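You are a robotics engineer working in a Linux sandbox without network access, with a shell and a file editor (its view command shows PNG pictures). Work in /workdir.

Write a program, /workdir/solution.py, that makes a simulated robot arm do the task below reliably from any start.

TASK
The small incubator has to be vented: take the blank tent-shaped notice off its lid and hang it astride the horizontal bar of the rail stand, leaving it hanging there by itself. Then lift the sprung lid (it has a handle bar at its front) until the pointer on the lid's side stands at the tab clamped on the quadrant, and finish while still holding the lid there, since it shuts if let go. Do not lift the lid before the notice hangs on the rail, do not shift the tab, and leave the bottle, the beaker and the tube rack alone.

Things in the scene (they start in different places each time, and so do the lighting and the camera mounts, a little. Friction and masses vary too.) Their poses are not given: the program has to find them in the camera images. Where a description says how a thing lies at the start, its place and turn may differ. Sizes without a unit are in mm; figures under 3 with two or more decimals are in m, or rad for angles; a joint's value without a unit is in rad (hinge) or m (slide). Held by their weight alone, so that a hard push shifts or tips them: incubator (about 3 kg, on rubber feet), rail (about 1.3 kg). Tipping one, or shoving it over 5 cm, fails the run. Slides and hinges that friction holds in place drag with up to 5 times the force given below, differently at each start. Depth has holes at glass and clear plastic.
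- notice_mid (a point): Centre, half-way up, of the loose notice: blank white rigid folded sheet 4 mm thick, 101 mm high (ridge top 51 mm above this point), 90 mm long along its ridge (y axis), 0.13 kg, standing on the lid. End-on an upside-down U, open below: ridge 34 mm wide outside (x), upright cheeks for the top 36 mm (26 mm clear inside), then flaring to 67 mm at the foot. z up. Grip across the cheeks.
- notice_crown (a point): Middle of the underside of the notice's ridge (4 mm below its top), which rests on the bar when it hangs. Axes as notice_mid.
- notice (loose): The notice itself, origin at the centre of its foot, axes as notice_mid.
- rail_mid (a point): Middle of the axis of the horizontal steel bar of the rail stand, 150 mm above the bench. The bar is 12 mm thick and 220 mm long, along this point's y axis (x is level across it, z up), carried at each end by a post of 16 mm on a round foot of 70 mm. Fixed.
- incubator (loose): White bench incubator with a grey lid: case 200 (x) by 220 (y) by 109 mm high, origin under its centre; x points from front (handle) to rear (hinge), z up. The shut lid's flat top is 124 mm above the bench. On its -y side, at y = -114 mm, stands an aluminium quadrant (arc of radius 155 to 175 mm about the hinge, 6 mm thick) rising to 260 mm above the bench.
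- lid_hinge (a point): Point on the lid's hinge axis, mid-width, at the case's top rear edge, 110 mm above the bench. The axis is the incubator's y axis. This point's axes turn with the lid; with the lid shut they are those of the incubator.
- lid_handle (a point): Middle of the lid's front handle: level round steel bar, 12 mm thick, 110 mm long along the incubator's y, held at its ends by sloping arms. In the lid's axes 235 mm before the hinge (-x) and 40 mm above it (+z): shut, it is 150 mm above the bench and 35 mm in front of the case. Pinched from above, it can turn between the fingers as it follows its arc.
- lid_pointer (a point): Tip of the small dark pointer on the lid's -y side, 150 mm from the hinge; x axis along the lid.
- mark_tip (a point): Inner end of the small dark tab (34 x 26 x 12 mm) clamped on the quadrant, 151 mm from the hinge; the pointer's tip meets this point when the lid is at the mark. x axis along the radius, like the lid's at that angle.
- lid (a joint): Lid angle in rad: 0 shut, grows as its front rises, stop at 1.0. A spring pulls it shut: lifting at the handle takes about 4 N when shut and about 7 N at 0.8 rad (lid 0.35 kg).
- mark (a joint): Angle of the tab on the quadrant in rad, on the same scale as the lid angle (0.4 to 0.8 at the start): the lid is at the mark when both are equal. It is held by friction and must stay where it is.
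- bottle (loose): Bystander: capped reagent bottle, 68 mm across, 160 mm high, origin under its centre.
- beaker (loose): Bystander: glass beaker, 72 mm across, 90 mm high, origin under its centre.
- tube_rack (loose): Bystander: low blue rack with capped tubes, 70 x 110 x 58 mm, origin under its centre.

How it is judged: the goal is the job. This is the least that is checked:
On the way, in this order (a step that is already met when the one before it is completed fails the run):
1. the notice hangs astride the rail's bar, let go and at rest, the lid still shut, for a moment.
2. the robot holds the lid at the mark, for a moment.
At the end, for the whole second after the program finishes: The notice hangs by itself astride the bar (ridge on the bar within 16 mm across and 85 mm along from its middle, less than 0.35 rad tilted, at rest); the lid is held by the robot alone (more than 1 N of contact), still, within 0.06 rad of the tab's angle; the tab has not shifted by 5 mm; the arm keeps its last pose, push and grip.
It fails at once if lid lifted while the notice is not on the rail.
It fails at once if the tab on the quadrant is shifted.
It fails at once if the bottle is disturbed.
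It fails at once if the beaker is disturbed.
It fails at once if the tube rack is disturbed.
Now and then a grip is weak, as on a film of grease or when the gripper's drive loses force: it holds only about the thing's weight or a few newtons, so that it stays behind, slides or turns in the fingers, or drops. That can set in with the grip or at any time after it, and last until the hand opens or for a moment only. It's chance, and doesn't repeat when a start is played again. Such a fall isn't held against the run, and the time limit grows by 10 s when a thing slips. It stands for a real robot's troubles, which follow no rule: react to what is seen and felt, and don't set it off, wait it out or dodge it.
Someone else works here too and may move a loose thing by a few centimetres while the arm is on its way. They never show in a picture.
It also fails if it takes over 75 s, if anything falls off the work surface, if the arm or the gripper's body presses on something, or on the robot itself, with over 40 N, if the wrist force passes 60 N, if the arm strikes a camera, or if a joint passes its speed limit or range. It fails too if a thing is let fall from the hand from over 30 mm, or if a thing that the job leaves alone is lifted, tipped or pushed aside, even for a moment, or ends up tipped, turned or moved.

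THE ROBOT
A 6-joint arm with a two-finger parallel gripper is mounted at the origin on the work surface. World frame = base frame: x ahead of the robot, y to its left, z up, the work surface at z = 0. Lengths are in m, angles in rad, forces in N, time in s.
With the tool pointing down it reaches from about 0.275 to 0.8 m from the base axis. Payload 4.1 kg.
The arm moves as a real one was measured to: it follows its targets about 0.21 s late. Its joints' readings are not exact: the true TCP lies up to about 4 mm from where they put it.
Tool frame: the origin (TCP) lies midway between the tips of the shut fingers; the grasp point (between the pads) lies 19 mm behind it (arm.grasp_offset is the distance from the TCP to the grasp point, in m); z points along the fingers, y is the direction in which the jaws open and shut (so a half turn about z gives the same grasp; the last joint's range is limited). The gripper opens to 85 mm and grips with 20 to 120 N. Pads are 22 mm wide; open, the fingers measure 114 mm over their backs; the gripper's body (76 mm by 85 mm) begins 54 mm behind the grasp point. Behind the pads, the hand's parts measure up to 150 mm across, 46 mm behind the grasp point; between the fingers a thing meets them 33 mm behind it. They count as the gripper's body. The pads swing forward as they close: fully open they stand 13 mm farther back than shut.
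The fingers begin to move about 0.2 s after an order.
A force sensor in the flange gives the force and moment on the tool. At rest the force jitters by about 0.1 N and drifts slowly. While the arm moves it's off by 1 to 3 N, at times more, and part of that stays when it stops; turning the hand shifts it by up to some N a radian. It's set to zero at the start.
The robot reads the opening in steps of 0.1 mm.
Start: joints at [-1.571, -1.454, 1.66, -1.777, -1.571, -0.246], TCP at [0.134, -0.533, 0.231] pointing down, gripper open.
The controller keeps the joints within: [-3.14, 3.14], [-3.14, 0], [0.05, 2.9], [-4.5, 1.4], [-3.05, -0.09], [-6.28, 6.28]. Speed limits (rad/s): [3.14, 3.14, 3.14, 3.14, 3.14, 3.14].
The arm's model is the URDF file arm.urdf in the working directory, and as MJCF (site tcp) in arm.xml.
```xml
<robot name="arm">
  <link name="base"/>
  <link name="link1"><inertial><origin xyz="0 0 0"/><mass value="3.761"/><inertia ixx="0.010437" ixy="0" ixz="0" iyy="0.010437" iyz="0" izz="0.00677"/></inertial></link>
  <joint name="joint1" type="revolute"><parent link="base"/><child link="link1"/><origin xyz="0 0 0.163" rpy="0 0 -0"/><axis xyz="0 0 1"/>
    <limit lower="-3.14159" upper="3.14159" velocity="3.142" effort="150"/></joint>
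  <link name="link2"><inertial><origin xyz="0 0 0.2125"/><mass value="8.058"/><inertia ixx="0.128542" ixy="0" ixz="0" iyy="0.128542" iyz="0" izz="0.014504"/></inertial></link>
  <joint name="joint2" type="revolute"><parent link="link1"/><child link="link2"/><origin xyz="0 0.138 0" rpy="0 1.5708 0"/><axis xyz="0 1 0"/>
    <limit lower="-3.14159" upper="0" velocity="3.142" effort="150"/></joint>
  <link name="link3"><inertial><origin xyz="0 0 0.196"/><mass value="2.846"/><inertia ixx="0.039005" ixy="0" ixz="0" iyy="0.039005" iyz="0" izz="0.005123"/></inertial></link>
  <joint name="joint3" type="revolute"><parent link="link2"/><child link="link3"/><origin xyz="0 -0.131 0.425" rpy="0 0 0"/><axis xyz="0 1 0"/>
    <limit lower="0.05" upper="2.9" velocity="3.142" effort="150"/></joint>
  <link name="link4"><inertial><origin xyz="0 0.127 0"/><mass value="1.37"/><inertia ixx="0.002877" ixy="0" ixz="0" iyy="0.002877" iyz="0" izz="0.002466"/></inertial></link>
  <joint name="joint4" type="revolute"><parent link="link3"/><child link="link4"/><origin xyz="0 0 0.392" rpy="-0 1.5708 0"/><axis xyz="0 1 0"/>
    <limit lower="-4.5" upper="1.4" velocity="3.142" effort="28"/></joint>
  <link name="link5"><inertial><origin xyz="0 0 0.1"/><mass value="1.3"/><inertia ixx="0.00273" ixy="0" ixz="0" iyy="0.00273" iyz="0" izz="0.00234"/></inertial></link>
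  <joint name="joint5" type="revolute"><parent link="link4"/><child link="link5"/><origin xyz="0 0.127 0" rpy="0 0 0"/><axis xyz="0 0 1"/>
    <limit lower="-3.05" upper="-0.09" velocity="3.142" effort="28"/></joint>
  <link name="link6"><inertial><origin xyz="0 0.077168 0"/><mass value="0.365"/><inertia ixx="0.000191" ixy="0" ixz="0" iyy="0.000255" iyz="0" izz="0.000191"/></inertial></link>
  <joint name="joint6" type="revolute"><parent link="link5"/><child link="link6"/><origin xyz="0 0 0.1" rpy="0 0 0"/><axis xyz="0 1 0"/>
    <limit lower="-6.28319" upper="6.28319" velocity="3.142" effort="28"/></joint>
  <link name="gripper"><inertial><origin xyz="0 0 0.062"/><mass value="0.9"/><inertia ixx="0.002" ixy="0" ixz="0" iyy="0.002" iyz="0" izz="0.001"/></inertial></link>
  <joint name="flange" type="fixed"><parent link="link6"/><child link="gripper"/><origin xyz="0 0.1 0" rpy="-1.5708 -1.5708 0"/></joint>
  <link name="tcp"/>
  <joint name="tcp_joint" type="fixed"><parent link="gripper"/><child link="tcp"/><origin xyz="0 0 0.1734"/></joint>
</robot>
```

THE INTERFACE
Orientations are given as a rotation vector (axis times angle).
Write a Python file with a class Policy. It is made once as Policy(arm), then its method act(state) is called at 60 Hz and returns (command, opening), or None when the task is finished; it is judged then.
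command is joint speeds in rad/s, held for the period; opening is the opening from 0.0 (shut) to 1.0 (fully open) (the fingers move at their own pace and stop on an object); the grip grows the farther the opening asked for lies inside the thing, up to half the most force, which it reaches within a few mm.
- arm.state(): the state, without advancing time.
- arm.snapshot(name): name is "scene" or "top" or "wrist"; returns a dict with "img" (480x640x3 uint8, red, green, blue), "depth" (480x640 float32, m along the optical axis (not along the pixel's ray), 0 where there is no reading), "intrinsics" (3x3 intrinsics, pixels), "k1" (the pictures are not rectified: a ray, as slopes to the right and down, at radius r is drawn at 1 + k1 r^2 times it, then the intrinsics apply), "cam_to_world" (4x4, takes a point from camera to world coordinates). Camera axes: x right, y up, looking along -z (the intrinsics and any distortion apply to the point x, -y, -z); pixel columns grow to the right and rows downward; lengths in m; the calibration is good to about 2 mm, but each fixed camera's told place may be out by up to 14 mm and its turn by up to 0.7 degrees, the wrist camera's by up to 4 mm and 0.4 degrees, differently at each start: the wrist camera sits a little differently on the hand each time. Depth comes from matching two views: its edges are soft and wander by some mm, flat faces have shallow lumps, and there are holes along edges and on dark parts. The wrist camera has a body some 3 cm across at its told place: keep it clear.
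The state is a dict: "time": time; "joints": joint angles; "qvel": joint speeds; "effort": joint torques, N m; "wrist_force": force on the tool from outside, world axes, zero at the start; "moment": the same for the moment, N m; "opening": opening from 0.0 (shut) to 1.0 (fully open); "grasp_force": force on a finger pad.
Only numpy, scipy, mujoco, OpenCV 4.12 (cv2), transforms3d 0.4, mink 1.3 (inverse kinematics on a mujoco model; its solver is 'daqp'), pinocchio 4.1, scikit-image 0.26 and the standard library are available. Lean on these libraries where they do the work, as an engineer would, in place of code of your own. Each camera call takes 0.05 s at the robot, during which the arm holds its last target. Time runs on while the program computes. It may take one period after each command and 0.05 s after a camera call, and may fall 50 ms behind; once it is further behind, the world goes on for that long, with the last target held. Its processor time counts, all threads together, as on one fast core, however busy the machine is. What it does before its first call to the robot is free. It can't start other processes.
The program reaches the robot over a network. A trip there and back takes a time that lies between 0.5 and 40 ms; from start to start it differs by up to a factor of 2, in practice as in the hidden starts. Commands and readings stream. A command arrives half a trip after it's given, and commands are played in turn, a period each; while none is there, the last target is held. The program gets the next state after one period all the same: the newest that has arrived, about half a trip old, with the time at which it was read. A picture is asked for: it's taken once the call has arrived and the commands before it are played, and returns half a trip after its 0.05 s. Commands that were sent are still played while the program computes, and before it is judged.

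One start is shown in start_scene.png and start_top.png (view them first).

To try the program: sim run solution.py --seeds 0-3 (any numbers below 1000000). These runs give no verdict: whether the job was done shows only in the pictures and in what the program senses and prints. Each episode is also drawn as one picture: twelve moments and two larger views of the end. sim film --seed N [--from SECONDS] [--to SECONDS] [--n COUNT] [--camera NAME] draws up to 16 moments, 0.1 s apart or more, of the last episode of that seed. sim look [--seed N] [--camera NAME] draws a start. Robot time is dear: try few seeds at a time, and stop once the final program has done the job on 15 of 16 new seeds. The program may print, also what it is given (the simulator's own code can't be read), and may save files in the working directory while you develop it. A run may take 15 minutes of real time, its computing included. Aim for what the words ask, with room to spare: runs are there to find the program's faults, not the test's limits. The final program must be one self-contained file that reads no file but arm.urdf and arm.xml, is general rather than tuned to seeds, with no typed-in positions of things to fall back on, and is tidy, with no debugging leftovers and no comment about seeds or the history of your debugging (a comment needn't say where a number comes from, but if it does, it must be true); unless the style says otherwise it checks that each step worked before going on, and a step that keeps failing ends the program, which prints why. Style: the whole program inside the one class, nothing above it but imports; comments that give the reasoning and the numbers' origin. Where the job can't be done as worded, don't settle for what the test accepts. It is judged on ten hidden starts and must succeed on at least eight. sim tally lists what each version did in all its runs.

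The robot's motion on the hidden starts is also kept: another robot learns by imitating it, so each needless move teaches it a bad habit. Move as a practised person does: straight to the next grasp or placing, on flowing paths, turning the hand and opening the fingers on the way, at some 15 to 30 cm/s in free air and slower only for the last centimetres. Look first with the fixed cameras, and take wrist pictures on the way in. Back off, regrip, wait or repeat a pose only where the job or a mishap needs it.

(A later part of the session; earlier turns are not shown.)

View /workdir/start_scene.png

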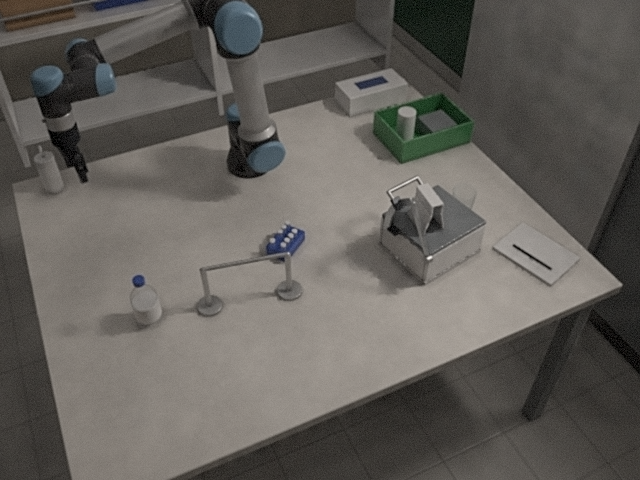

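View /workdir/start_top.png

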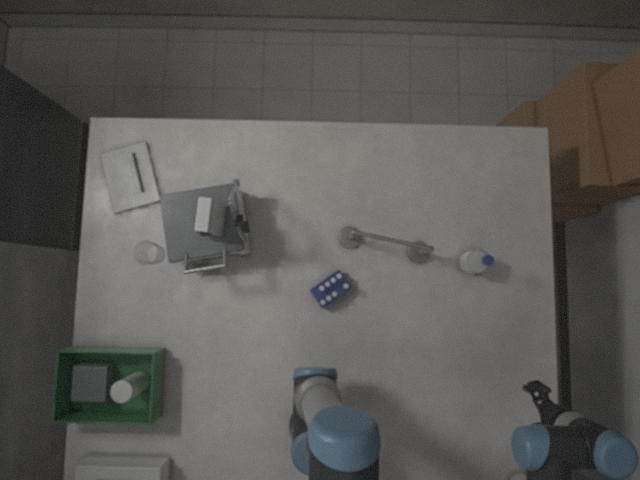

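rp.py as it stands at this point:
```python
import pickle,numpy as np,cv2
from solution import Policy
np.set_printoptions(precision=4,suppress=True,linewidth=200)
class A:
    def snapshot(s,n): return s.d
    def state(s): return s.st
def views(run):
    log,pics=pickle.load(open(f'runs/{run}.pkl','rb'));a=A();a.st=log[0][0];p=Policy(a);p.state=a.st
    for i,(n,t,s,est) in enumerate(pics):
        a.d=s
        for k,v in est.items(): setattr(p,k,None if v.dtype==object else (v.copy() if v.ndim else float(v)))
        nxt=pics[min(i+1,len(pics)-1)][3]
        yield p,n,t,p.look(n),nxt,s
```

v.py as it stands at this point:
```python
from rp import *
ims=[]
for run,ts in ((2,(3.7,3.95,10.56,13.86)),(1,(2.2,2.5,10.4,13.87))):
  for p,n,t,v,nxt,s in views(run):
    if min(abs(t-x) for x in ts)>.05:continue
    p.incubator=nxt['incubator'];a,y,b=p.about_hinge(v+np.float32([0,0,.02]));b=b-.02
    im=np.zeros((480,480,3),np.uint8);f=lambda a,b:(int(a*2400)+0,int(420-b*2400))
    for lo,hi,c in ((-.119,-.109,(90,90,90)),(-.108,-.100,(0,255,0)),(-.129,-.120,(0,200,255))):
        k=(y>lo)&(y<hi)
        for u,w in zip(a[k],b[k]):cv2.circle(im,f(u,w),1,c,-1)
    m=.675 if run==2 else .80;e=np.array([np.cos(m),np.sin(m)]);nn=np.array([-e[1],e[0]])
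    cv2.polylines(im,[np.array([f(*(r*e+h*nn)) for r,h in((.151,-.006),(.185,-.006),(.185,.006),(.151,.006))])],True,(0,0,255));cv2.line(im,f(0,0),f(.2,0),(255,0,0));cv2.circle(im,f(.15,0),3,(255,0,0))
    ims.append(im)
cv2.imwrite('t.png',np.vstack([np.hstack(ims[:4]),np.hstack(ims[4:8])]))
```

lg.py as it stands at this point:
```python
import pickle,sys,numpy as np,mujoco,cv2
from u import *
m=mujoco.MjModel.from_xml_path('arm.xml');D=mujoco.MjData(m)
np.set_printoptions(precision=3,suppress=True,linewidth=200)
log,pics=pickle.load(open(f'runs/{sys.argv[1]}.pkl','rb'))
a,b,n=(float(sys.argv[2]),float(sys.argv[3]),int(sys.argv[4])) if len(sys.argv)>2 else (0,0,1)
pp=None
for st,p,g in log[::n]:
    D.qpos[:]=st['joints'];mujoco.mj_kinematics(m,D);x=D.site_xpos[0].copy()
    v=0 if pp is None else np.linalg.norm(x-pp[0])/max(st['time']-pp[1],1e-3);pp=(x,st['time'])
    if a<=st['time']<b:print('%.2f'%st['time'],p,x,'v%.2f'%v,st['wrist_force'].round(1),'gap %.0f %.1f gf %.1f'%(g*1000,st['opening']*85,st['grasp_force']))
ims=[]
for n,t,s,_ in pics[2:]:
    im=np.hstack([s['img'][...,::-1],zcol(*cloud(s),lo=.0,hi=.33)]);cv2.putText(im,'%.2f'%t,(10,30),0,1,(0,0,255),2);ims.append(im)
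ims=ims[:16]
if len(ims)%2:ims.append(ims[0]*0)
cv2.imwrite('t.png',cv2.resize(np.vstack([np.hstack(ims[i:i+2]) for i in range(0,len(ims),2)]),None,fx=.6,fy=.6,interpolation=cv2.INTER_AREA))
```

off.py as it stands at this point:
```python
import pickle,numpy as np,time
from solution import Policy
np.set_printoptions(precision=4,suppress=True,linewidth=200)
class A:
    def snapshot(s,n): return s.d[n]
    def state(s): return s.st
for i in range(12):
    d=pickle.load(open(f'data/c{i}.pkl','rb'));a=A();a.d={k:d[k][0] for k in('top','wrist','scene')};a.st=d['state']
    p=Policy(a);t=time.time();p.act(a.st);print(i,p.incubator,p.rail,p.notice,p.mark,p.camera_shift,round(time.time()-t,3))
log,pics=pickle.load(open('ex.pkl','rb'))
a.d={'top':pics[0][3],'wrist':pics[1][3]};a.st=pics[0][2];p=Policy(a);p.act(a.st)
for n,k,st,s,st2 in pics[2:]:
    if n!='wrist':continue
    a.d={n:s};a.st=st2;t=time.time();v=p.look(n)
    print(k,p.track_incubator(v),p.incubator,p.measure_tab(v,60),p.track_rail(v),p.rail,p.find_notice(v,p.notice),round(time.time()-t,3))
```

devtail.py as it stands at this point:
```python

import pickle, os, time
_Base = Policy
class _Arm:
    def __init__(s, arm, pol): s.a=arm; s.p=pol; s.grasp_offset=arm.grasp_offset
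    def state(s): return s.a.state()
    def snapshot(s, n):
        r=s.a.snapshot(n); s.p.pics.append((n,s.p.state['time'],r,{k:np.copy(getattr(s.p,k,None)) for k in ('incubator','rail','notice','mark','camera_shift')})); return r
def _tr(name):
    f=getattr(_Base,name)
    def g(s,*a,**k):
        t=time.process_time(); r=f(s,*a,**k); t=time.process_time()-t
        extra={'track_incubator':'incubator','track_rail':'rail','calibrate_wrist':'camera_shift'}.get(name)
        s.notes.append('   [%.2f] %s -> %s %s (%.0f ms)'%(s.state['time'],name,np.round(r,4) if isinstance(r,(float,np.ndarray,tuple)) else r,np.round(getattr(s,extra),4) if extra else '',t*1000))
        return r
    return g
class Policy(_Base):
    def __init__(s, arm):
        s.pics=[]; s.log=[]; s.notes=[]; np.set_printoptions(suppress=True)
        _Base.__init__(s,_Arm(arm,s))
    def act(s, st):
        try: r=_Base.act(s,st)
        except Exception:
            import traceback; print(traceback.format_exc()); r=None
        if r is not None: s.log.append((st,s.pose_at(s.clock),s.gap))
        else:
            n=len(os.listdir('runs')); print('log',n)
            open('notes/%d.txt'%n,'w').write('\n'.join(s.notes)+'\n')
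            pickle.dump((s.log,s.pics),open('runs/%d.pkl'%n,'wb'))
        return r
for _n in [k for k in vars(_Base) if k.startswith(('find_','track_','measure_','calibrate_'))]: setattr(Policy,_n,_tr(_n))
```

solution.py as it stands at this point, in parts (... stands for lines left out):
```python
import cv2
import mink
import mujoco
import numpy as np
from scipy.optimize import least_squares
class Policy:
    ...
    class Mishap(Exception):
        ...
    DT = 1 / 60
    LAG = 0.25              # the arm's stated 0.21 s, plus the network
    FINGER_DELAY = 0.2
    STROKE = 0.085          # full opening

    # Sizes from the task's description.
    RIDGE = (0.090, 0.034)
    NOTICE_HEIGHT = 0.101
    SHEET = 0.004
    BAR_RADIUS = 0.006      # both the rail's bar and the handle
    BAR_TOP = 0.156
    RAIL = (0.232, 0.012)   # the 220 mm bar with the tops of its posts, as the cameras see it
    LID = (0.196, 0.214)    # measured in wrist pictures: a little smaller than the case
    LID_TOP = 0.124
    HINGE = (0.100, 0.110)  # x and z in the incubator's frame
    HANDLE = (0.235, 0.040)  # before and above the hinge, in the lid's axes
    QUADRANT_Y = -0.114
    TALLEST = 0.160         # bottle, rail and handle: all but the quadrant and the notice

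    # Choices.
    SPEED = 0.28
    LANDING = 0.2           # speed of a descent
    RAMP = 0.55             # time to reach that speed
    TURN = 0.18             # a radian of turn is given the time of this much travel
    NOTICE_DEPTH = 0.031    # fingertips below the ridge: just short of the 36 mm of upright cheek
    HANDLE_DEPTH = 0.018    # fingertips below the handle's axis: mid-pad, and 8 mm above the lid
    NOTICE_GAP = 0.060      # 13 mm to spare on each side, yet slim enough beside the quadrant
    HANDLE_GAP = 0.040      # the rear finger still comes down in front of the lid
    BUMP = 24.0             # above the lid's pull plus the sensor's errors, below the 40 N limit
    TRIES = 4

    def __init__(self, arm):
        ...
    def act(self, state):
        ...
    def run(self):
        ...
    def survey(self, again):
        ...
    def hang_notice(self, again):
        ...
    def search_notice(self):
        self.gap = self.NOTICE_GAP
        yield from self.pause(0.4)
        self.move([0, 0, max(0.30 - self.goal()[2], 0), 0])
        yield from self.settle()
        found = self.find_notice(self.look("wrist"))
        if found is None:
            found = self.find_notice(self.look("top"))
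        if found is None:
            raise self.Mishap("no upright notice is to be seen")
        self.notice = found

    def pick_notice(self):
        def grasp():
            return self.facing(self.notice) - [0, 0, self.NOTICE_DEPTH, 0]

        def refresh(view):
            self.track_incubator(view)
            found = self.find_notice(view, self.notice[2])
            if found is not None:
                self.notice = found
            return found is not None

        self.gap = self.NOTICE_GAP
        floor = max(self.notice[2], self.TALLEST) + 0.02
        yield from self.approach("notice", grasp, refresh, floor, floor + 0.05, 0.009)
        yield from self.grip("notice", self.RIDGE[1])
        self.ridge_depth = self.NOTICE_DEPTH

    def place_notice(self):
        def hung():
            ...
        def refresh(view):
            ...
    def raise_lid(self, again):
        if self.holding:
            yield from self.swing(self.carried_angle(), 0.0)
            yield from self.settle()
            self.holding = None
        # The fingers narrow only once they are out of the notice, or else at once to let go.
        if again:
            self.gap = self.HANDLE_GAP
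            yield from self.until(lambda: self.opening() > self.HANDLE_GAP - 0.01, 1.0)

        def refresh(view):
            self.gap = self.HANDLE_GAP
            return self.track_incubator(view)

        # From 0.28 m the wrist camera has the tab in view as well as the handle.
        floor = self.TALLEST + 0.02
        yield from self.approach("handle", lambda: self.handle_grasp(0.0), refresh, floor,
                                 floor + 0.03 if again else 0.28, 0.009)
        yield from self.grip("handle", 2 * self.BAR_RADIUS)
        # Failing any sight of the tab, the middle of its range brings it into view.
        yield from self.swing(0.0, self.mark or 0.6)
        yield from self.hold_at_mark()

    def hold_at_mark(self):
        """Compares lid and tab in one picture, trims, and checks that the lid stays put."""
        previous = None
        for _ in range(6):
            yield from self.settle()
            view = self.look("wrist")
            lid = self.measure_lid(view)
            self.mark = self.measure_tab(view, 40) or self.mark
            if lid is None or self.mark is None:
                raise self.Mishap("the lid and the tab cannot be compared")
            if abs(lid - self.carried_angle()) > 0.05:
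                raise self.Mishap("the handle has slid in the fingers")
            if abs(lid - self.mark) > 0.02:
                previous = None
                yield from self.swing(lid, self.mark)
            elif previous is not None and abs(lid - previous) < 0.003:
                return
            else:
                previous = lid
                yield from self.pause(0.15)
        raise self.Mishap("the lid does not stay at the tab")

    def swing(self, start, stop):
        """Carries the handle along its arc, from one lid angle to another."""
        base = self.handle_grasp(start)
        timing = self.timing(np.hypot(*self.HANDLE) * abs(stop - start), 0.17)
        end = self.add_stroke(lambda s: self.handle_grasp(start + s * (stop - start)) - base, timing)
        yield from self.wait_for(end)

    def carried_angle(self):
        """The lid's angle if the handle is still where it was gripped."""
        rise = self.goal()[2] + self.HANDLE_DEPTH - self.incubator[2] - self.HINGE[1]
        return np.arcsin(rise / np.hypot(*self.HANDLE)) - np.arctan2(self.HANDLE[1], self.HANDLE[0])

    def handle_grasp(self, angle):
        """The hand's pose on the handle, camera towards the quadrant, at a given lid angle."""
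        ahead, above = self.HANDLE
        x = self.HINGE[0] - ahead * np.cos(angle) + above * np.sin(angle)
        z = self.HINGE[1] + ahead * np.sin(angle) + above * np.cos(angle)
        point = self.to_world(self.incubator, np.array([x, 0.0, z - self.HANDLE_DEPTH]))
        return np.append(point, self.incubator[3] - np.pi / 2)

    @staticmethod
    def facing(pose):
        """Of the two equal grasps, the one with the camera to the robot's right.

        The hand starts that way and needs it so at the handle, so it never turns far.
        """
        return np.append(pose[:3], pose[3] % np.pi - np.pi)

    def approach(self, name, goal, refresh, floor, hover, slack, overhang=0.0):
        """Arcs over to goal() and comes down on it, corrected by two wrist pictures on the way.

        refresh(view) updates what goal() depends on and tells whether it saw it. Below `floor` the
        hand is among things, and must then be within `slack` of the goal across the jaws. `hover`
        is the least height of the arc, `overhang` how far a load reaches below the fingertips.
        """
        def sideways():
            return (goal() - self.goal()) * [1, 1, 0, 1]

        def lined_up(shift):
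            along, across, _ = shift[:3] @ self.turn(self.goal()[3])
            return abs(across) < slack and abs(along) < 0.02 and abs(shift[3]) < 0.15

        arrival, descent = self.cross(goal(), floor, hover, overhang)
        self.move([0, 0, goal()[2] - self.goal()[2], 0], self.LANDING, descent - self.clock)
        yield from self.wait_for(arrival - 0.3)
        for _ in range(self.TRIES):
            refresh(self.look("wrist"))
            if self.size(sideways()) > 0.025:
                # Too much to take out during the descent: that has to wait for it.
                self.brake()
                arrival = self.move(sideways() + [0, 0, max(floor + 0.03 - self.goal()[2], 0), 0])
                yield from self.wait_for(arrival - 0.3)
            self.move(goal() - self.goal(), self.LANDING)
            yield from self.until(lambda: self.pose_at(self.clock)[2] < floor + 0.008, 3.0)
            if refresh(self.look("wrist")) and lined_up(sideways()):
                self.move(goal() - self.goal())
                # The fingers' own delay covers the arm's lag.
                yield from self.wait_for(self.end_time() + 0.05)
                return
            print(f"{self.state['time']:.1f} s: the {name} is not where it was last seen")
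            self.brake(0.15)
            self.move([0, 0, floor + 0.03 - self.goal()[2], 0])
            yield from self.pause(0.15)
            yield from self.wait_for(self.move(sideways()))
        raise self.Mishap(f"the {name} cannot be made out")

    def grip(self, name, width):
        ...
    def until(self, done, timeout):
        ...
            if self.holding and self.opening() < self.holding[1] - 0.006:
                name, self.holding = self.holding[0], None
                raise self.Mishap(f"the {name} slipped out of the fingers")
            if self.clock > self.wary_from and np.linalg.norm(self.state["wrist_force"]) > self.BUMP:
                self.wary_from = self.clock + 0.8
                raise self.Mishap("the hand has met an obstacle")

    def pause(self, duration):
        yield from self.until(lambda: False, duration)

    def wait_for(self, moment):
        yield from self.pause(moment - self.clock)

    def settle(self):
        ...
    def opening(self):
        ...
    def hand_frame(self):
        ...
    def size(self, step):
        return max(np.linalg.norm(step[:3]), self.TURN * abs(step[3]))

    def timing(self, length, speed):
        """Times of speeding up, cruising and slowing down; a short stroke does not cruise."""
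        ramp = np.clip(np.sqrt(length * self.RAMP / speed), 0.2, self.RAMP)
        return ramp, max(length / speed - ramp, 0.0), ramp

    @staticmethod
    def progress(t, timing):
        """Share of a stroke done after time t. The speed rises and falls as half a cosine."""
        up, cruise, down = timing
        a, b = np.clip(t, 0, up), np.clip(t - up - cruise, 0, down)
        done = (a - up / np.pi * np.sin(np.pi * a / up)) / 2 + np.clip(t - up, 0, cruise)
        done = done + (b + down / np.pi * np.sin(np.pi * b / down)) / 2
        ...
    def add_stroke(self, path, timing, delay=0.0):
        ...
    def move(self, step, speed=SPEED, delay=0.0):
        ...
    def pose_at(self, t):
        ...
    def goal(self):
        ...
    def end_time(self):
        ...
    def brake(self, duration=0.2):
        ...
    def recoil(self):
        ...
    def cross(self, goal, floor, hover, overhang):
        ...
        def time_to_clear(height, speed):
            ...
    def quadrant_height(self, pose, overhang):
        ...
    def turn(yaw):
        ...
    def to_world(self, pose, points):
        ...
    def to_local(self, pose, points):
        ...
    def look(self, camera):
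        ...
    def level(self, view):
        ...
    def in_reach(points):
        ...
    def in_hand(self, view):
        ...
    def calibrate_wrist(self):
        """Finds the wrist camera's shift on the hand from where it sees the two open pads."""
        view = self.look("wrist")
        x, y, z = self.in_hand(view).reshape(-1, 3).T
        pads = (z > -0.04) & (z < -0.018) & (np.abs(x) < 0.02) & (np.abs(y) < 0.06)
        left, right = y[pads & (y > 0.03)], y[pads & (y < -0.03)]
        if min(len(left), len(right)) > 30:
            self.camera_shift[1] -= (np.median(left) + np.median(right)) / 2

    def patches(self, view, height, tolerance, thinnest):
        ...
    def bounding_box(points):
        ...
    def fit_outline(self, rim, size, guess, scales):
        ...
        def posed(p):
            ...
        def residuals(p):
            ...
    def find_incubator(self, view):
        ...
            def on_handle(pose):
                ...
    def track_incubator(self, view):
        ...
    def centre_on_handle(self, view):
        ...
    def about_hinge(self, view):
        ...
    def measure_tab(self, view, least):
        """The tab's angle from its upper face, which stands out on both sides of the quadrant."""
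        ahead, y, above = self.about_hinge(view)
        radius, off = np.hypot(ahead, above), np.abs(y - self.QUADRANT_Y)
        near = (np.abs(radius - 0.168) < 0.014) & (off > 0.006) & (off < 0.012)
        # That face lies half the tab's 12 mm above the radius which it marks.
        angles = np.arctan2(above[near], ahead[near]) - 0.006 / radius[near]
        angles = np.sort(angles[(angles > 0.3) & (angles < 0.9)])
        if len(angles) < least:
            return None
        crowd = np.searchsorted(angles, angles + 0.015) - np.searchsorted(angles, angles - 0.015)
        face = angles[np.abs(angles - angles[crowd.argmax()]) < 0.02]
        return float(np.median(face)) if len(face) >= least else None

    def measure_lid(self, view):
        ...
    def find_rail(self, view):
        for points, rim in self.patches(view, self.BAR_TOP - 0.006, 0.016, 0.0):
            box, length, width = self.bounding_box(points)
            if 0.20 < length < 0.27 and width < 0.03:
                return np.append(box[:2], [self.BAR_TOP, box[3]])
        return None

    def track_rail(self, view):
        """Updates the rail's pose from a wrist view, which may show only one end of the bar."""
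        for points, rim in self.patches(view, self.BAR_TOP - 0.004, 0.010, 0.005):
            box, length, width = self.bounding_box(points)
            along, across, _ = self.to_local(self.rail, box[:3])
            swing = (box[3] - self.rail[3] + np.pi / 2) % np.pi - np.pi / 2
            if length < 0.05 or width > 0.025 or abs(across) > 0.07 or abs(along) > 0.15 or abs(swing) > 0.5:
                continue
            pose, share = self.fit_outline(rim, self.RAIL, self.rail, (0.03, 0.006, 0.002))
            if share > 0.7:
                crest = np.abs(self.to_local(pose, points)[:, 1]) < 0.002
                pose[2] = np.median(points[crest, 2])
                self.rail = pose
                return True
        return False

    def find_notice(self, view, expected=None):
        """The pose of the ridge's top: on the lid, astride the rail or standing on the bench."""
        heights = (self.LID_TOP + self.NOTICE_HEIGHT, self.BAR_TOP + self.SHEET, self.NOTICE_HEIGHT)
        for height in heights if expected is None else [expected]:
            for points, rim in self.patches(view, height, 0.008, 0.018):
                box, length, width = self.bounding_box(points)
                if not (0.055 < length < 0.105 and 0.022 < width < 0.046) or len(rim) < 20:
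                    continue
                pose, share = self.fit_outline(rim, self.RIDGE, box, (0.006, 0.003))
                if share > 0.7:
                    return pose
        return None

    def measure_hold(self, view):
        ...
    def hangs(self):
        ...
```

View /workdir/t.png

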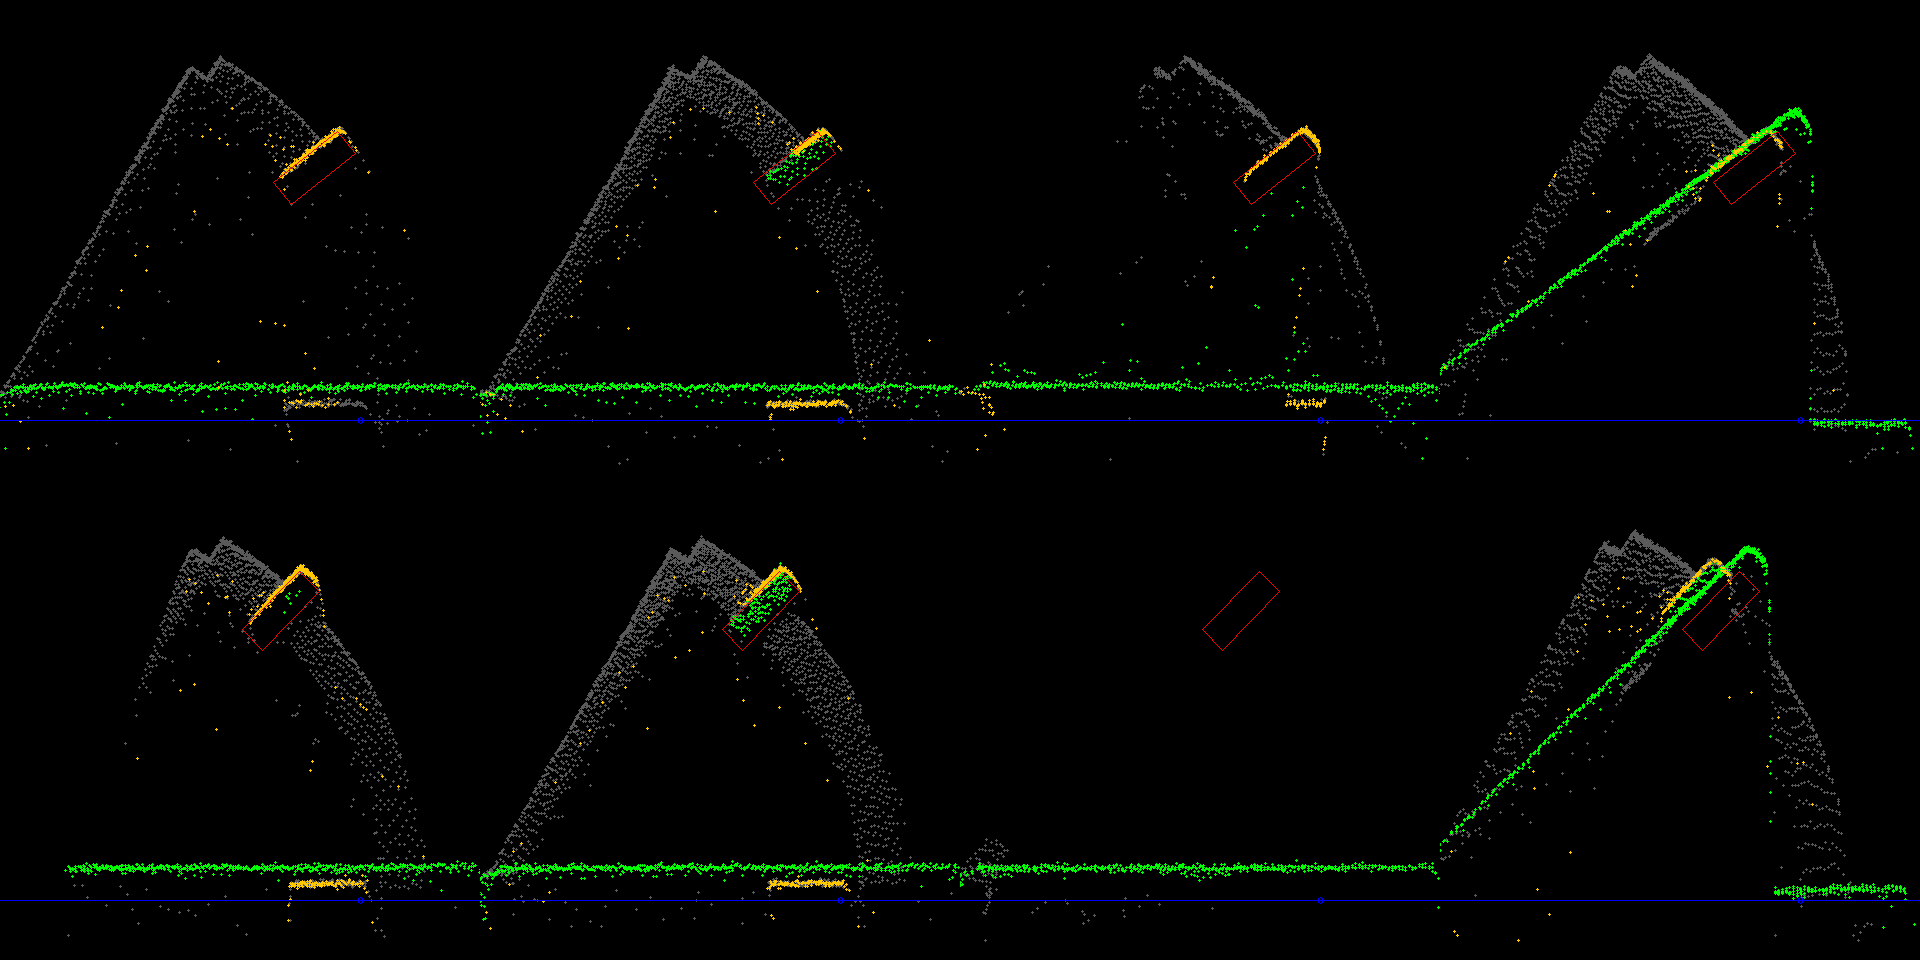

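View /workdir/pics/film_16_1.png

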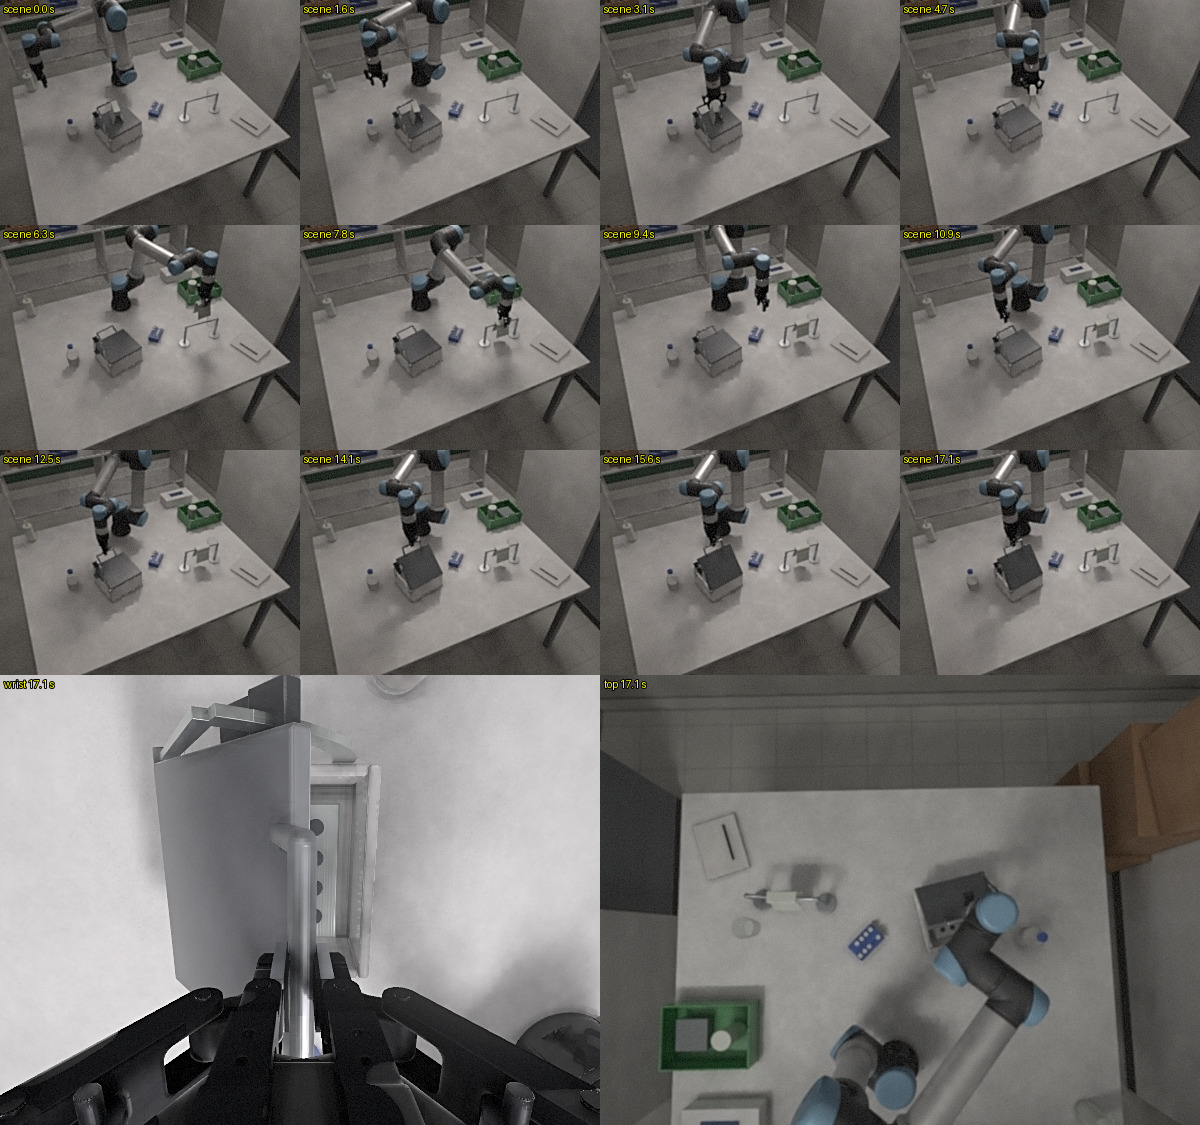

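```bash
cd /workdir; cat > v.py <<'E'
from rp import *
import sys
for run in map(int,sys.argv[1:]):
  for p,n,t,v,nxt,s in views(run):
    if n!='wrist' or t<1:continue
    x,y,z=p.in_hand(v).reshape(-1,3).T
    k=(abs(y)<.008)&(x>.02)&(x<.04)&(z>-.035)&(z<0)
    p.incubator=nxt['incubator'];a,yy,b=p.about_hinge(v+np.float32([0,0,.02]));b=b-.02
    q=(abs(yy+.114)<.008)&(b>.14)&(b<.16)&(a<.11)&(a>.06)
    top=np.argsort(-b[q])[:8]
    lid=p.measure_lid(v)
    rim=(abs(b)<.01)&(a>.185)&(a<.2)&(abs(yy)<.09)
    print(run,'%.2f'%t,'bar y,z',np.array([np.median(y[k]),np.percentile(z[k],20)+.006])*1000 if k.sum()>30 else '-','quad top',np.array([a[q][top].mean(),b[q][top].mean()])*1000 if q.sum()>8 else '-','lid',lid and round(lid,3),'rim',round(np.median(b[rim])*1000,1) if lid and lid>.2 and rim.sum() else '')
E
python v.py 1 2; python lg.py 1 11.5 16 6
```

```text
1 2.21 bar y,z - quad top [ 92.9362 150.2216] lid 0.01 rim 
1 2.49 bar y,z - quad top [ 92.5337 150.179 ] lid 0.005 rim 
1 6.12 bar y,z [ -0.1432 -25.2151] quad top - lid None rim 
1 6.38 bar y,z [ -0.1447 -25.1988] quad top - lid None rim 
1 7.67 bar y,z [ -0.1283 -24.4478] quad top - lid None rim 
1 10.40 bar y,z - quad top - lid -0.001 rim 
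1 10.87 bar y,z - quad top - lid -0.001 rim 
1 13.87 bar y,z [ -0.1007 -13.8548] quad top [ 81.163  153.1601] lid 0.788 rim 5.3
1 14.57 bar y,z [ -0.105  -13.8282] quad top [ 80.3455 153.2946] lid 0.833 rim 6.2
1 15.28 bar y,z [ -0.0992 -13.6441] quad top [ 78.9057 154.2089] lid 0.876 rim 7.6
1 15.72 bar y,z [ -0.1034 -13.6831] quad top [ 78.4413 154.0854] lid 0.879 rim 7.6
2 3.70 bar y,z - quad top [ 92.0485 150.1607] lid 0.005 rim 
2 3.95 bar y,z - quad top [ 93.4407 150.6853] lid 0.005 rim 
2 6.88 bar y,z [  0.0902 -25.4451] quad top - lid None rim 
2 7.16 bar y,z [  0.0999 -25.497 ] quad top - lid None rim 
2 8.44 bar y,z [  0.0861 -25.2939] quad top - lid None rim 
2 10.56 bar y,z - quad top [ 94.7204 150.6998] lid -0.001 rim 
2 11.03 bar y,z - quad top - lid -0.001 rim 
2 13.86 bar y,z [ -0.1291 -14.7039] quad top [ 87.4407 151.2835] lid 0.653 rim -1.3
2 14.57 bar y,z [ -0.1125 -14.3889] quad top [ 87.1574 151.3171] lid 0.697 rim -1.0
2 15.27 bar y,z [ -0.12  -14.487] quad top [ 85.8019 151.8625] lid 0.741 rim -0.4
2 15.97 bar y,z [ -0.1337 -14.3866] quad top [ 87.1274 151.5355] lid 0.71 rim -1.1
2 16.67 bar y,z [ -0.1372 -14.2883] quad top [ 85.2654 151.8447] lid 0.75 rim 0.0
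2 17.40 bar y,z [ -0.1062 -14.19  ] quad top [ 86.7783 151.6077] lid 0.712 rim -0.9
2 20.53 bar y,z [ -0.7071 -16.1416] quad top - lid 0.0 rim 
2 20.58 bar y,z [ -0.7037 -15.8157] quad top - lid 0.0 rim 
2 24.23 bar y,z [ -0.1491 -14.1384] quad top [ 86.9072 150.6385] lid 0.689 rim -1.7
2 24.71 bar y,z [ -0.6424 -14.2016] quad top [ 86.9275 150.7028] lid 0.691 rim -1.7
11.52 [ 0.355 -0.228  0.13  -1.34 ] [ 0.355 -0.228  0.135] v0.06 [ 0.3 -0.5 -0.2] gap 0 40.0 gf 0.0
11.62 [ 0.355 -0.228  0.13  -1.34 ] [ 0.355 -0.228  0.132] v0.03 [-0.7  0.1 -0.3] gap 0 40.0 gf 0.0
11.72 [ 0.355 -0.228  0.13  -1.34 ] [ 0.355 -0.228  0.131] v0.01 [ 0.  -0.5  0.1] gap 0 40.0 gf 0.0
11.82 [ 0.355 -0.228  0.13  -1.34 ] [ 0.355 -0.228  0.13 ] v0.01 [ 0.  -0.1 -0.1] gap 0 26.7 gf 0.0
11.92 [ 0.355 -0.228  0.13  -1.34 ] [ 0.355 -0.228  0.13 ] v0.00 [-2.6  0.6  2.4] gap 0 11.9 gf 3.5
12.02 [ 0.355 -0.228  0.13  -1.34 ] [ 0.354 -0.228  0.13 ] v0.00 [-3.9  0.1  3. ] gap 0 9.9 gf 58.4
12.12 [ 0.355 -0.227  0.133 -1.34 ] [ 0.354 -0.228  0.13 ] v0.00 [-3.4 -0.1  1.7] gap 0 9.9 gf 58.4
12.22 [ 0.357 -0.227  0.141 -1.34 ] [ 0.354 -0.227  0.131] v0.01 [-1.2 -1.7 -3.6] gap 0 9.9 gf 58.4
12.32 [ 0.359 -0.226  0.152 -1.34 ] [ 0.355 -0.227  0.134] v0.03 [-1.9 -2.6 -4.9] gap 0 9.9 gf 58.3
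12.42 [ 0.364 -0.225  0.167 -1.34 ] [ 0.356 -0.227  0.141] v0.07 [-4.2 -3.3 -4.1] gap 0 9.9 gf 58.3
12.52 [ 0.37  -0.224  0.183 -1.34 ] [ 0.359 -0.227  0.152] v0.11 [-8.1 -2.5 -3.4] gap 0 9.9 gf 58.3
12.62 [ 0.377 -0.222  0.198 -1.34 ] [ 0.363 -0.226  0.165] v0.14 [-12.1  -2.5  -2.7] gap 0 9.9 gf 58.3
12.72 [ 0.385 -0.22   0.213 -1.34 ] [ 0.368 -0.225  0.179] v0.16 [-12.   -3.6  -2. ] gap 0 9.8 gf 58.2
12.82 [ 0.394 -0.218  0.227 -1.34 ] [ 0.375 -0.223  0.194] v0.16 [-10.5  -2.7  -3.2] gap 0 9.8 gf 58.2
12.92 [ 0.404 -0.216  0.241 -1.34 ] [ 0.383 -0.221  0.209] v0.17 [-12.1  -3.    0.1] gap 0 9.8 gf 58.4
13.02 [ 0.415 -0.213  0.254 -1.34 ] [ 0.391 -0.219  0.223] v0.17 [-12.8  -4.3  -0.9] gap 0 9.8 gf 58.3
13.12 [ 0.426 -0.211  0.265 -1.34 ] [ 0.401 -0.217  0.237] v0.17 [-11.7  -2.8  -0.6] gap 0 9.8 gf 58.3
13.22 [ 0.437 -0.208  0.275 -1.34 ] [ 0.412 -0.215  0.25 ] v0.17 [-10.   -5.    1.7] gap 0 9.8 gf 58.4
13.32 [ 0.445 -0.206  0.282 -1.34 ] [ 0.423 -0.212  0.262] v0.16 [-9.1 -3.8 -0.3] gap 0 9.8 gf 58.3
13.42 [ 0.45  -0.205  0.285 -1.34 ] [ 0.433 -0.21   0.271] v0.14 [-9.3 -6.3 -1.5] gap 0 9.8 gf 58.3
13.52 [ 0.452 -0.205  0.286 -1.34 ] [ 0.441 -0.208  0.278] v0.11 [-8.8 -6.7  0.1] gap 0 9.7 gf 58.3
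13.62 [ 0.452 -0.205  0.286 -1.34 ] [ 0.446 -0.207  0.282] v0.07 [-9.4 -8.1 -0.8] gap 0 9.7 gf 58.3
13.72 [ 0.452 -0.205  0.286 -1.34 ] [ 0.449 -0.206  0.285] v0.03 [-9.6 -8.5 -1.5] gap 0 9.7 gf 58.3
13.82 [ 0.452 -0.205  0.286 -1.34 ] [ 0.45  -0.206  0.286] v0.02 [-7.8 -8.1 -0.8] gap 0 9.7 gf 58.3
13.97 [ 0.452 -0.205  0.287 -1.34 ] [ 0.451 -0.206  0.286] v0.01 [-8.6 -8.7  0.4] gap 0 9.7 gf 58.4
14.07 [ 0.455 -0.204  0.288 -1.34 ] [ 0.451 -0.206  0.286] v0.00 [-9.  -8.2  0.3] gap 0 9.7 gf 58.4
14.18 [ 0.458 -0.203  0.291 -1.34 ] [ 0.452 -0.205  0.287] v0.01 [-8.9 -8.4  0.6] gap 0 9.7 gf 58.4
14.28 [ 0.46  -0.203  0.292 -1.34 ] [ 0.454 -0.205  0.289] v0.03 [-9.1 -8.6 -0.1] gap 0 9.7 gf 58.3
14.38 [ 0.46  -0.203  0.292 -1.34 ] [ 0.457 -0.204  0.29 ] v0.03 [-9.1 -8.6 -0.4] gap 0 9.7 gf 58.3
14.47 [ 0.46  -0.203  0.292 -1.34 ] [ 0.458 -0.204  0.291] v0.02 [-9.  -8.3 -1.4] gap 0 9.7 gf 58.2
14.57 [ 0.46  -0.203  0.292 -1.34 ] [ 0.459 -0.204  0.292] v0.01 [-8.9 -8.5 -1.2] gap 0 9.7 gf 58.2
14.72 [ 0.461 -0.202  0.293 -1.34 ] [ 0.459 -0.204  0.292] v0.00 [-8.9 -9.  -1.3] gap 0 9.7 gf 58.2
14.82 [ 0.465 -0.202  0.295 -1.34 ] [ 0.459 -0.204  0.292] v0.00 [-8.9 -9.5 -1.2] gap 0 9.7 gf 58.2
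14.93 [ 0.468 -0.201  0.297 -1.34 ] [ 0.461 -0.203  0.293] v0.02 [-8.3 -8.9 -0.7] gap 0 9.7 gf 58.3
15.03 [ 0.468 -0.201  0.297 -1.34 ] [ 0.464 -0.203  0.295] v0.03 [-8.4 -9.8 -0.3] gap 0 9.7 gf 58.4
15.12 [ 0.468 -0.201  0.297 -1.34 ] [ 0.466 -0.202  0.296] v0.02 [-8.6 -9.4 -0.3] gap 0 9.7 gf 58.3
15.22 [ 0.468 -0.201  0.297 -1.34 ] [ 0.467 -0.202  0.297] v0.01 [-8.4 -9.1 -1. ] gap 0 9.7 gf 58.3
15.38 [ 0.468 -0.201  0.297 -1.34 ] [ 0.467 -0.202  0.297] v0.00 [-8.4 -9.6 -1. ] gap 0 9.7 gf 58.3
15.47 [ 0.468 -0.201  0.297 -1.34 ] [ 0.467 -0.202  0.297] v0.00 [-8.5 -9.5 -1. ] gap 0 9.7 gf 58.3
15.57 [ 0.468 -0.201  0.297 -1.34 ] [ 0.468 -0.202  0.297] v0.00 [-8.4 -9.4 -0.9] gap 0 9.7 gf 58.3
15.68 [ 0.468 -0.201  0.297 -1.34 ] [ 0.468 -0.202  0.297] v0.00 [-8.5 -9.5 -0.8] gap 0 9.7 gf 58.3
```

```bash
cd /workdir; python - <<'E'
s=open('solution.py').read()
a=s.index("    def swing(");b=s.index("    @staticmethod\n    def facing")
s=s[:a]+'''    def swing(self, start, stop):
        """Carries the handle along its arc from one lid angle to another, giving way to strain.

        Near the top the lid's own pull is most of what it takes to tip the incubator backwards.
        So the hand lets force along the radius and along the hinge move it, and keeps a slight
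        outward pull, which turns the push on the incubator into a lift.
        """
        base = self.handle_grasp(start)
        timing = self.timing(np.hypot(*self.HANDLE) * abs(stop - start), 0.16)
        end = self.add_stroke(lambda s: self.handle_grasp(start + s * (stop - start)) - base, timing)
        axes = self.turn(self.incubator[3])
        while self.clock < end + self.LAG:
            slope = self.carried_angle() + np.arctan2(self.HANDLE[1], self.HANDLE[0])
            outward = axes @ [-np.cos(slope), 0, np.sin(slope)]
            force = self.state["wrist_force"] - self.idle_force
            strain = (force @ outward + 2.5 * np.sin(slope)) * outward + force @ axes[:, 1] * axes[:, 1]
            self.origin[:3] += np.clip(strain, -10, 10) * self.YIELD * self.DT
            yield from self.tick()

    def carried_angle(self):
        """The lid's angle if the handle is where it should be in the fingers."""
        x, _, z = self.to_local(self.incubator, self.hand_frame()[:3, 3])
        above = z + self.HANDLE_DEPTH - self.HINGE[1]
        return np.arctan2(above, self.HINGE[0] - x) - np.arctan2(self.HANDLE[1], self.HANDLE[0])

    def handle_grasp(self, angle):
        """The hand's pose on the handle, camera towards the quadrant, at a given lid angle."""
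        ahead, above = self.HANDLE
        x = self.HINGE[0] - ahead * np.cos(angle) + above * np.sin(angle)
        z = self.HINGE[1] + ahead * np.sin(angle) + above * np.cos(angle)
        # Turning under load, the bar rolls down the pads by its radius times the angle.
        depth = self.HANDLE_DEPTH - self.BAR_RADIUS * angle
        point = self.to_world(self.incubator, np.array([x, 0.0, z - depth]))
        return np.append(point, self.incubator[3] - np.pi / 2)

'''+s[b:]
a=s.index("    def grip(");b=s.index("    def pause(")
s=s[:a]+'''    def grip(self, name, width, squeeze):
        """Closes to `squeeze` less than the width, and checks that the fingers stopped on it."""
        self.gap = width - squeeze
        yield from self.pause(self.FINGER_DELAY)
        self.idle_force = self.state["wrist_force"]
        yield from self.until(lambda: self.state["grasp_force"] > 15, 0.8)
        if self.state["grasp_force"] < 10 or abs(self.opening() - width) > 0.005:
            raise self.Mishap(f"the fingers have no firm hold on the {name}")
        self.holding = (name, width)

    # ------------------------------------------------------------------ waiting and watching

    def tick(self):
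        """Lets one period pass, watching the grip and the wrist force."""
        yield
        if self.holding and (self.opening() < self.holding[1] - 0.006 or self.state["grasp_force"] < 0.5):
            name, self.holding = self.holding[0], None
            raise self.Mishap(f"the {name} slipped out of the fingers")
        if self.clock > self.wary_from and np.linalg.norm(self.state["wrist_force"]) > self.BUMP:
            self.wary_from = self.clock + 0.8   # time to back off
            raise self.Mishap("the hand has met an obstacle")

    def until(self, done, timeout):
        deadline = self.clock + timeout
        while not done() and self.clock < deadline:
            yield from self.tick()

'''+s[b:]
s=s.replace('self.grip("notice", self.RIDGE[1])','self.grip("notice", self.RIDGE[1], 0.012)')
s=s.replace('''        yield from self.grip("handle", 2 * self.BAR_RADIUS)''','''        yield from self.grip("handle", 2 * self.BAR_RADIUS, 0.003)''')
s=s.replace('''            yield from self.swing(self.carried_angle(), 0.0)
            yield from self.settle()
            self.holding = None
''','''            # Down to just short of shut, so as neither to drop the lid nor to press on it.
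            self.holding = None
            yield from self.swing(self.carried_angle(), 0.05)
''')
s=s.replace("""            yield from self.settle()
            view = self.look("wrist")
            lid =""","""            view = self.look("wrist")
            lid =""").replace("yield from self.pause(0.15)\n        raise self.Mishap(\"the lid does","yield from self.pause(0.4)\n        raise self.Mishap(\"the lid does")
s=s.replace("abs(lid - previous) < 0.003","abs(lid - previous) < 0.008")
s=s.replace("HANDLE_DEPTH = 0.018    # fingertips below the handle's axis: mid-pad, and 8 mm above the lid","HANDLE_DEPTH = 0.019    # fingertips below the handle's axis: mid-pad, and 7 mm above the lid")
s=s.replace("    TRIES = 4\n","    YIELD = 0.0006          # m/s per N; slow enough to stay stable in spite of the arm's lag\n    TRIES = 4\n")
s=s.replace('''which stands out on both sides of the quadrant."""''','''where that stands out beyond the quadrant."""''')
s=s.replace("""        radius, off = np.hypot(ahead, above), np.abs(y - self.QUADRANT_Y)
        near = (np.abs(radius - 0.168) < 0.014) & (off > 0.006) & (off < 0.012)""","""        radius, off = np.hypot(ahead, above), self.QUADRANT_Y - y
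        near = (np.abs(radius - 0.168) < 0.013) & (off > 0.006) & (off < 0.020)""")
s=s.replace("""        yield from self.wait_for(arrival - 0.3)
        for _ in range(self.TRIES):
            refresh(self.look("wrist"))
""","""        yield from self.wait_for(max(arrival - 0.3, descent + 0.15))
        for _ in range(self.TRIES):
            seen = refresh(self.look("wrist"))
""")
s=s.replace("""            if refresh(self.look("wrist")) and lined_up(sideways()):""","""            seen = refresh(self.look("wrist")) or seen
            if seen and lined_up(sideways()):""")
open('solution.py','w').write(s)
E
sed -i 's/p.find_notice(v,p.notice)/p.find_notice(v,.225)/' off.py
cat > v2.py <<'E'
from rp import *
for p,n,t,v,nxt,s in views(2):
    if abs(t-3.7)<.05:
        for pts,rim in p.patches(v,.224,.008,.018): b=p.bounding_box(pts);print(b,len(rim),p.fit_outline(rim,p.RIDGE,b[0],(.006,.003)))
    if abs(t-6.88)<.05:
        for pts,rim in p.patches(v,.152,.01,.005): b=p.bounding_box(pts);print(b,len(rim),p.fit_outline(rim,p.RAIL,p.rail,(.03,.006,.002)))
E
python v2.py
```

```text
(array([0.5658, 0.24  , 0.2239, 2.3895]), 0.044280986785888675, 0.03622719955444336) 90 (array([0.5652, 0.2394, 0.2239, 2.3638]), np.float64(0.8222222222222222))
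(array([ 0.605 , -0.1183,  0.1529,  1.7686]), 0.15685868835449218, 0.011694982528686523) 189 (array([ 0.6101, -0.0935,  0.156 ,  1.7588]), np.float64(0.5026455026455027))
```

```bash
cd /workdir; python - <<'E'
s=open('solution.py').read()
a=s.index("    def track_rail(");b=s.index("    def find_notice(")
s=s[:a]+'''    def track_rail(self, view):
        """Updates the rail's pose from a wrist view, in which the notice hides part of the bar."""
        for points, rim in self.patches(view, self.BAR_TOP - 0.004, 0.010, 0.005):
            along, across, _ = self.to_local(self.rail, points).T
            slope, offset = np.polyfit(along, across, 1)
            aside = np.abs(across - offset - slope * along)
            if (np.ptp(along) < 0.045 or np.percentile(aside, 90) > 0.008 or abs(slope) > 0.5
                    or abs(offset) > 0.08 or abs(along.mean()) > 0.16):
                continue
            pose = np.append(self.to_world(self.rail, np.array([0, offset, 0])), self.rail[3])
            pose += [0, 0, np.median(points[aside < 0.002, 2]) - pose[2], np.arctan(slope)]
            # A free edge on the bar's centre line is one of its ends.
            along, across, _ = self.to_local(pose, rim).T
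            ends = along[(np.abs(across) < 0.002) & (np.abs(np.abs(along) - self.RAIL / 2) < 0.05)]
            if len(ends):
                shift = np.median(ends - np.sign(ends) * self.RAIL / 2)
                pose[:3] = self.to_world(pose, np.array([shift, 0, 0]))
            self.rail = pose
            return True
        return False

'''+s[b:]
s=s.replace("    RAIL = (0.232, 0.012)   # the 220 mm bar with the tops of its posts, as the cameras see it\n","    RAIL = 0.234            # the 220 mm bar and its posts, less the soft edges of the depth\n")
open('solution.py','w').write(s)
E
cat > v2.py <<'E'
from rp import *
for r in (0,1,2):
  for p,n,t,v,nxt,s in views(r):
    if n=='wrist' and t>1 and p.track_rail(v):print(r,t,p.rail)
E
python v2.py; cat > go.sh <<'E'
n0=$(ls runs | wc -l); cat solution.py devtail.py > dev.py; sim run dev.py --seeds $1 | grep -v drawn
E
sed -i "s/n=len(os.listdir('runs')); print('log',n)/n=int(time.time()*1000)%10**8; print('log',n)/" devtail.py; sh go.sh 1-3
```

```text
0 3.1833 [ 0.5977 -0.0918  0.1532  1.7502]
0 5.925 [ 0.5981 -0.092   0.1533  1.7353]
0 6.8417 [ 0.601  -0.0949  0.1537  1.7557]
0 7.5417 [ 0.6002 -0.0913  0.1539  1.7585]
0 8.0083 [ 0.5999 -0.0902  0.1539  1.7574]
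1 6.1167 [0.5481 0.3448 0.1542 1.517 ]
1 6.3833 [0.55   0.3435 0.1543 1.4971]
2 6.875 [ 0.601  -0.0949  0.1534  1.7583]
2 7.1583 [ 0.6006 -0.0915  0.1537  1.7528]
seed 1: ran (16.53 s, 0.13 s of it while the program computed)
  peaks (forces smoothed over 0.04 s; joint_speed as a share of its limit): {'wrist_N': 11.22, 'joint_speed': 0.42}
  printed:
    The notice hangs on the rail and the lid is held at the tab.
    log 23774845
seed 2: ran (16.97 s, 0.05 s of it while the program computed)
  peaks (forces smoothed over 0.04 s; joint_speed as a share of its limit): {'wrist_N': 10.38, 'joint_speed': 0.33}; upsets: ['rail was moved 19 mm at 8.4 s']
  printed:
    The notice hangs on the rail and the lid is held at the tab.
    log 23778354
seed 3: ran (15.98 s, 0.05 s of it while the program computed)
  peaks (forces smoothed over 0.04 s; joint_speed as a share of its limit): {'wrist_N': 14.52, 'joint_speed': 0.52}; upsets: ['rail was moved 25 mm at 6.2 s']
  printed:
    6.5 s: the rail is not where it was last seen
    The notice hangs on the rail and the lid is held at the tab.
    log 23775699
3 run
```

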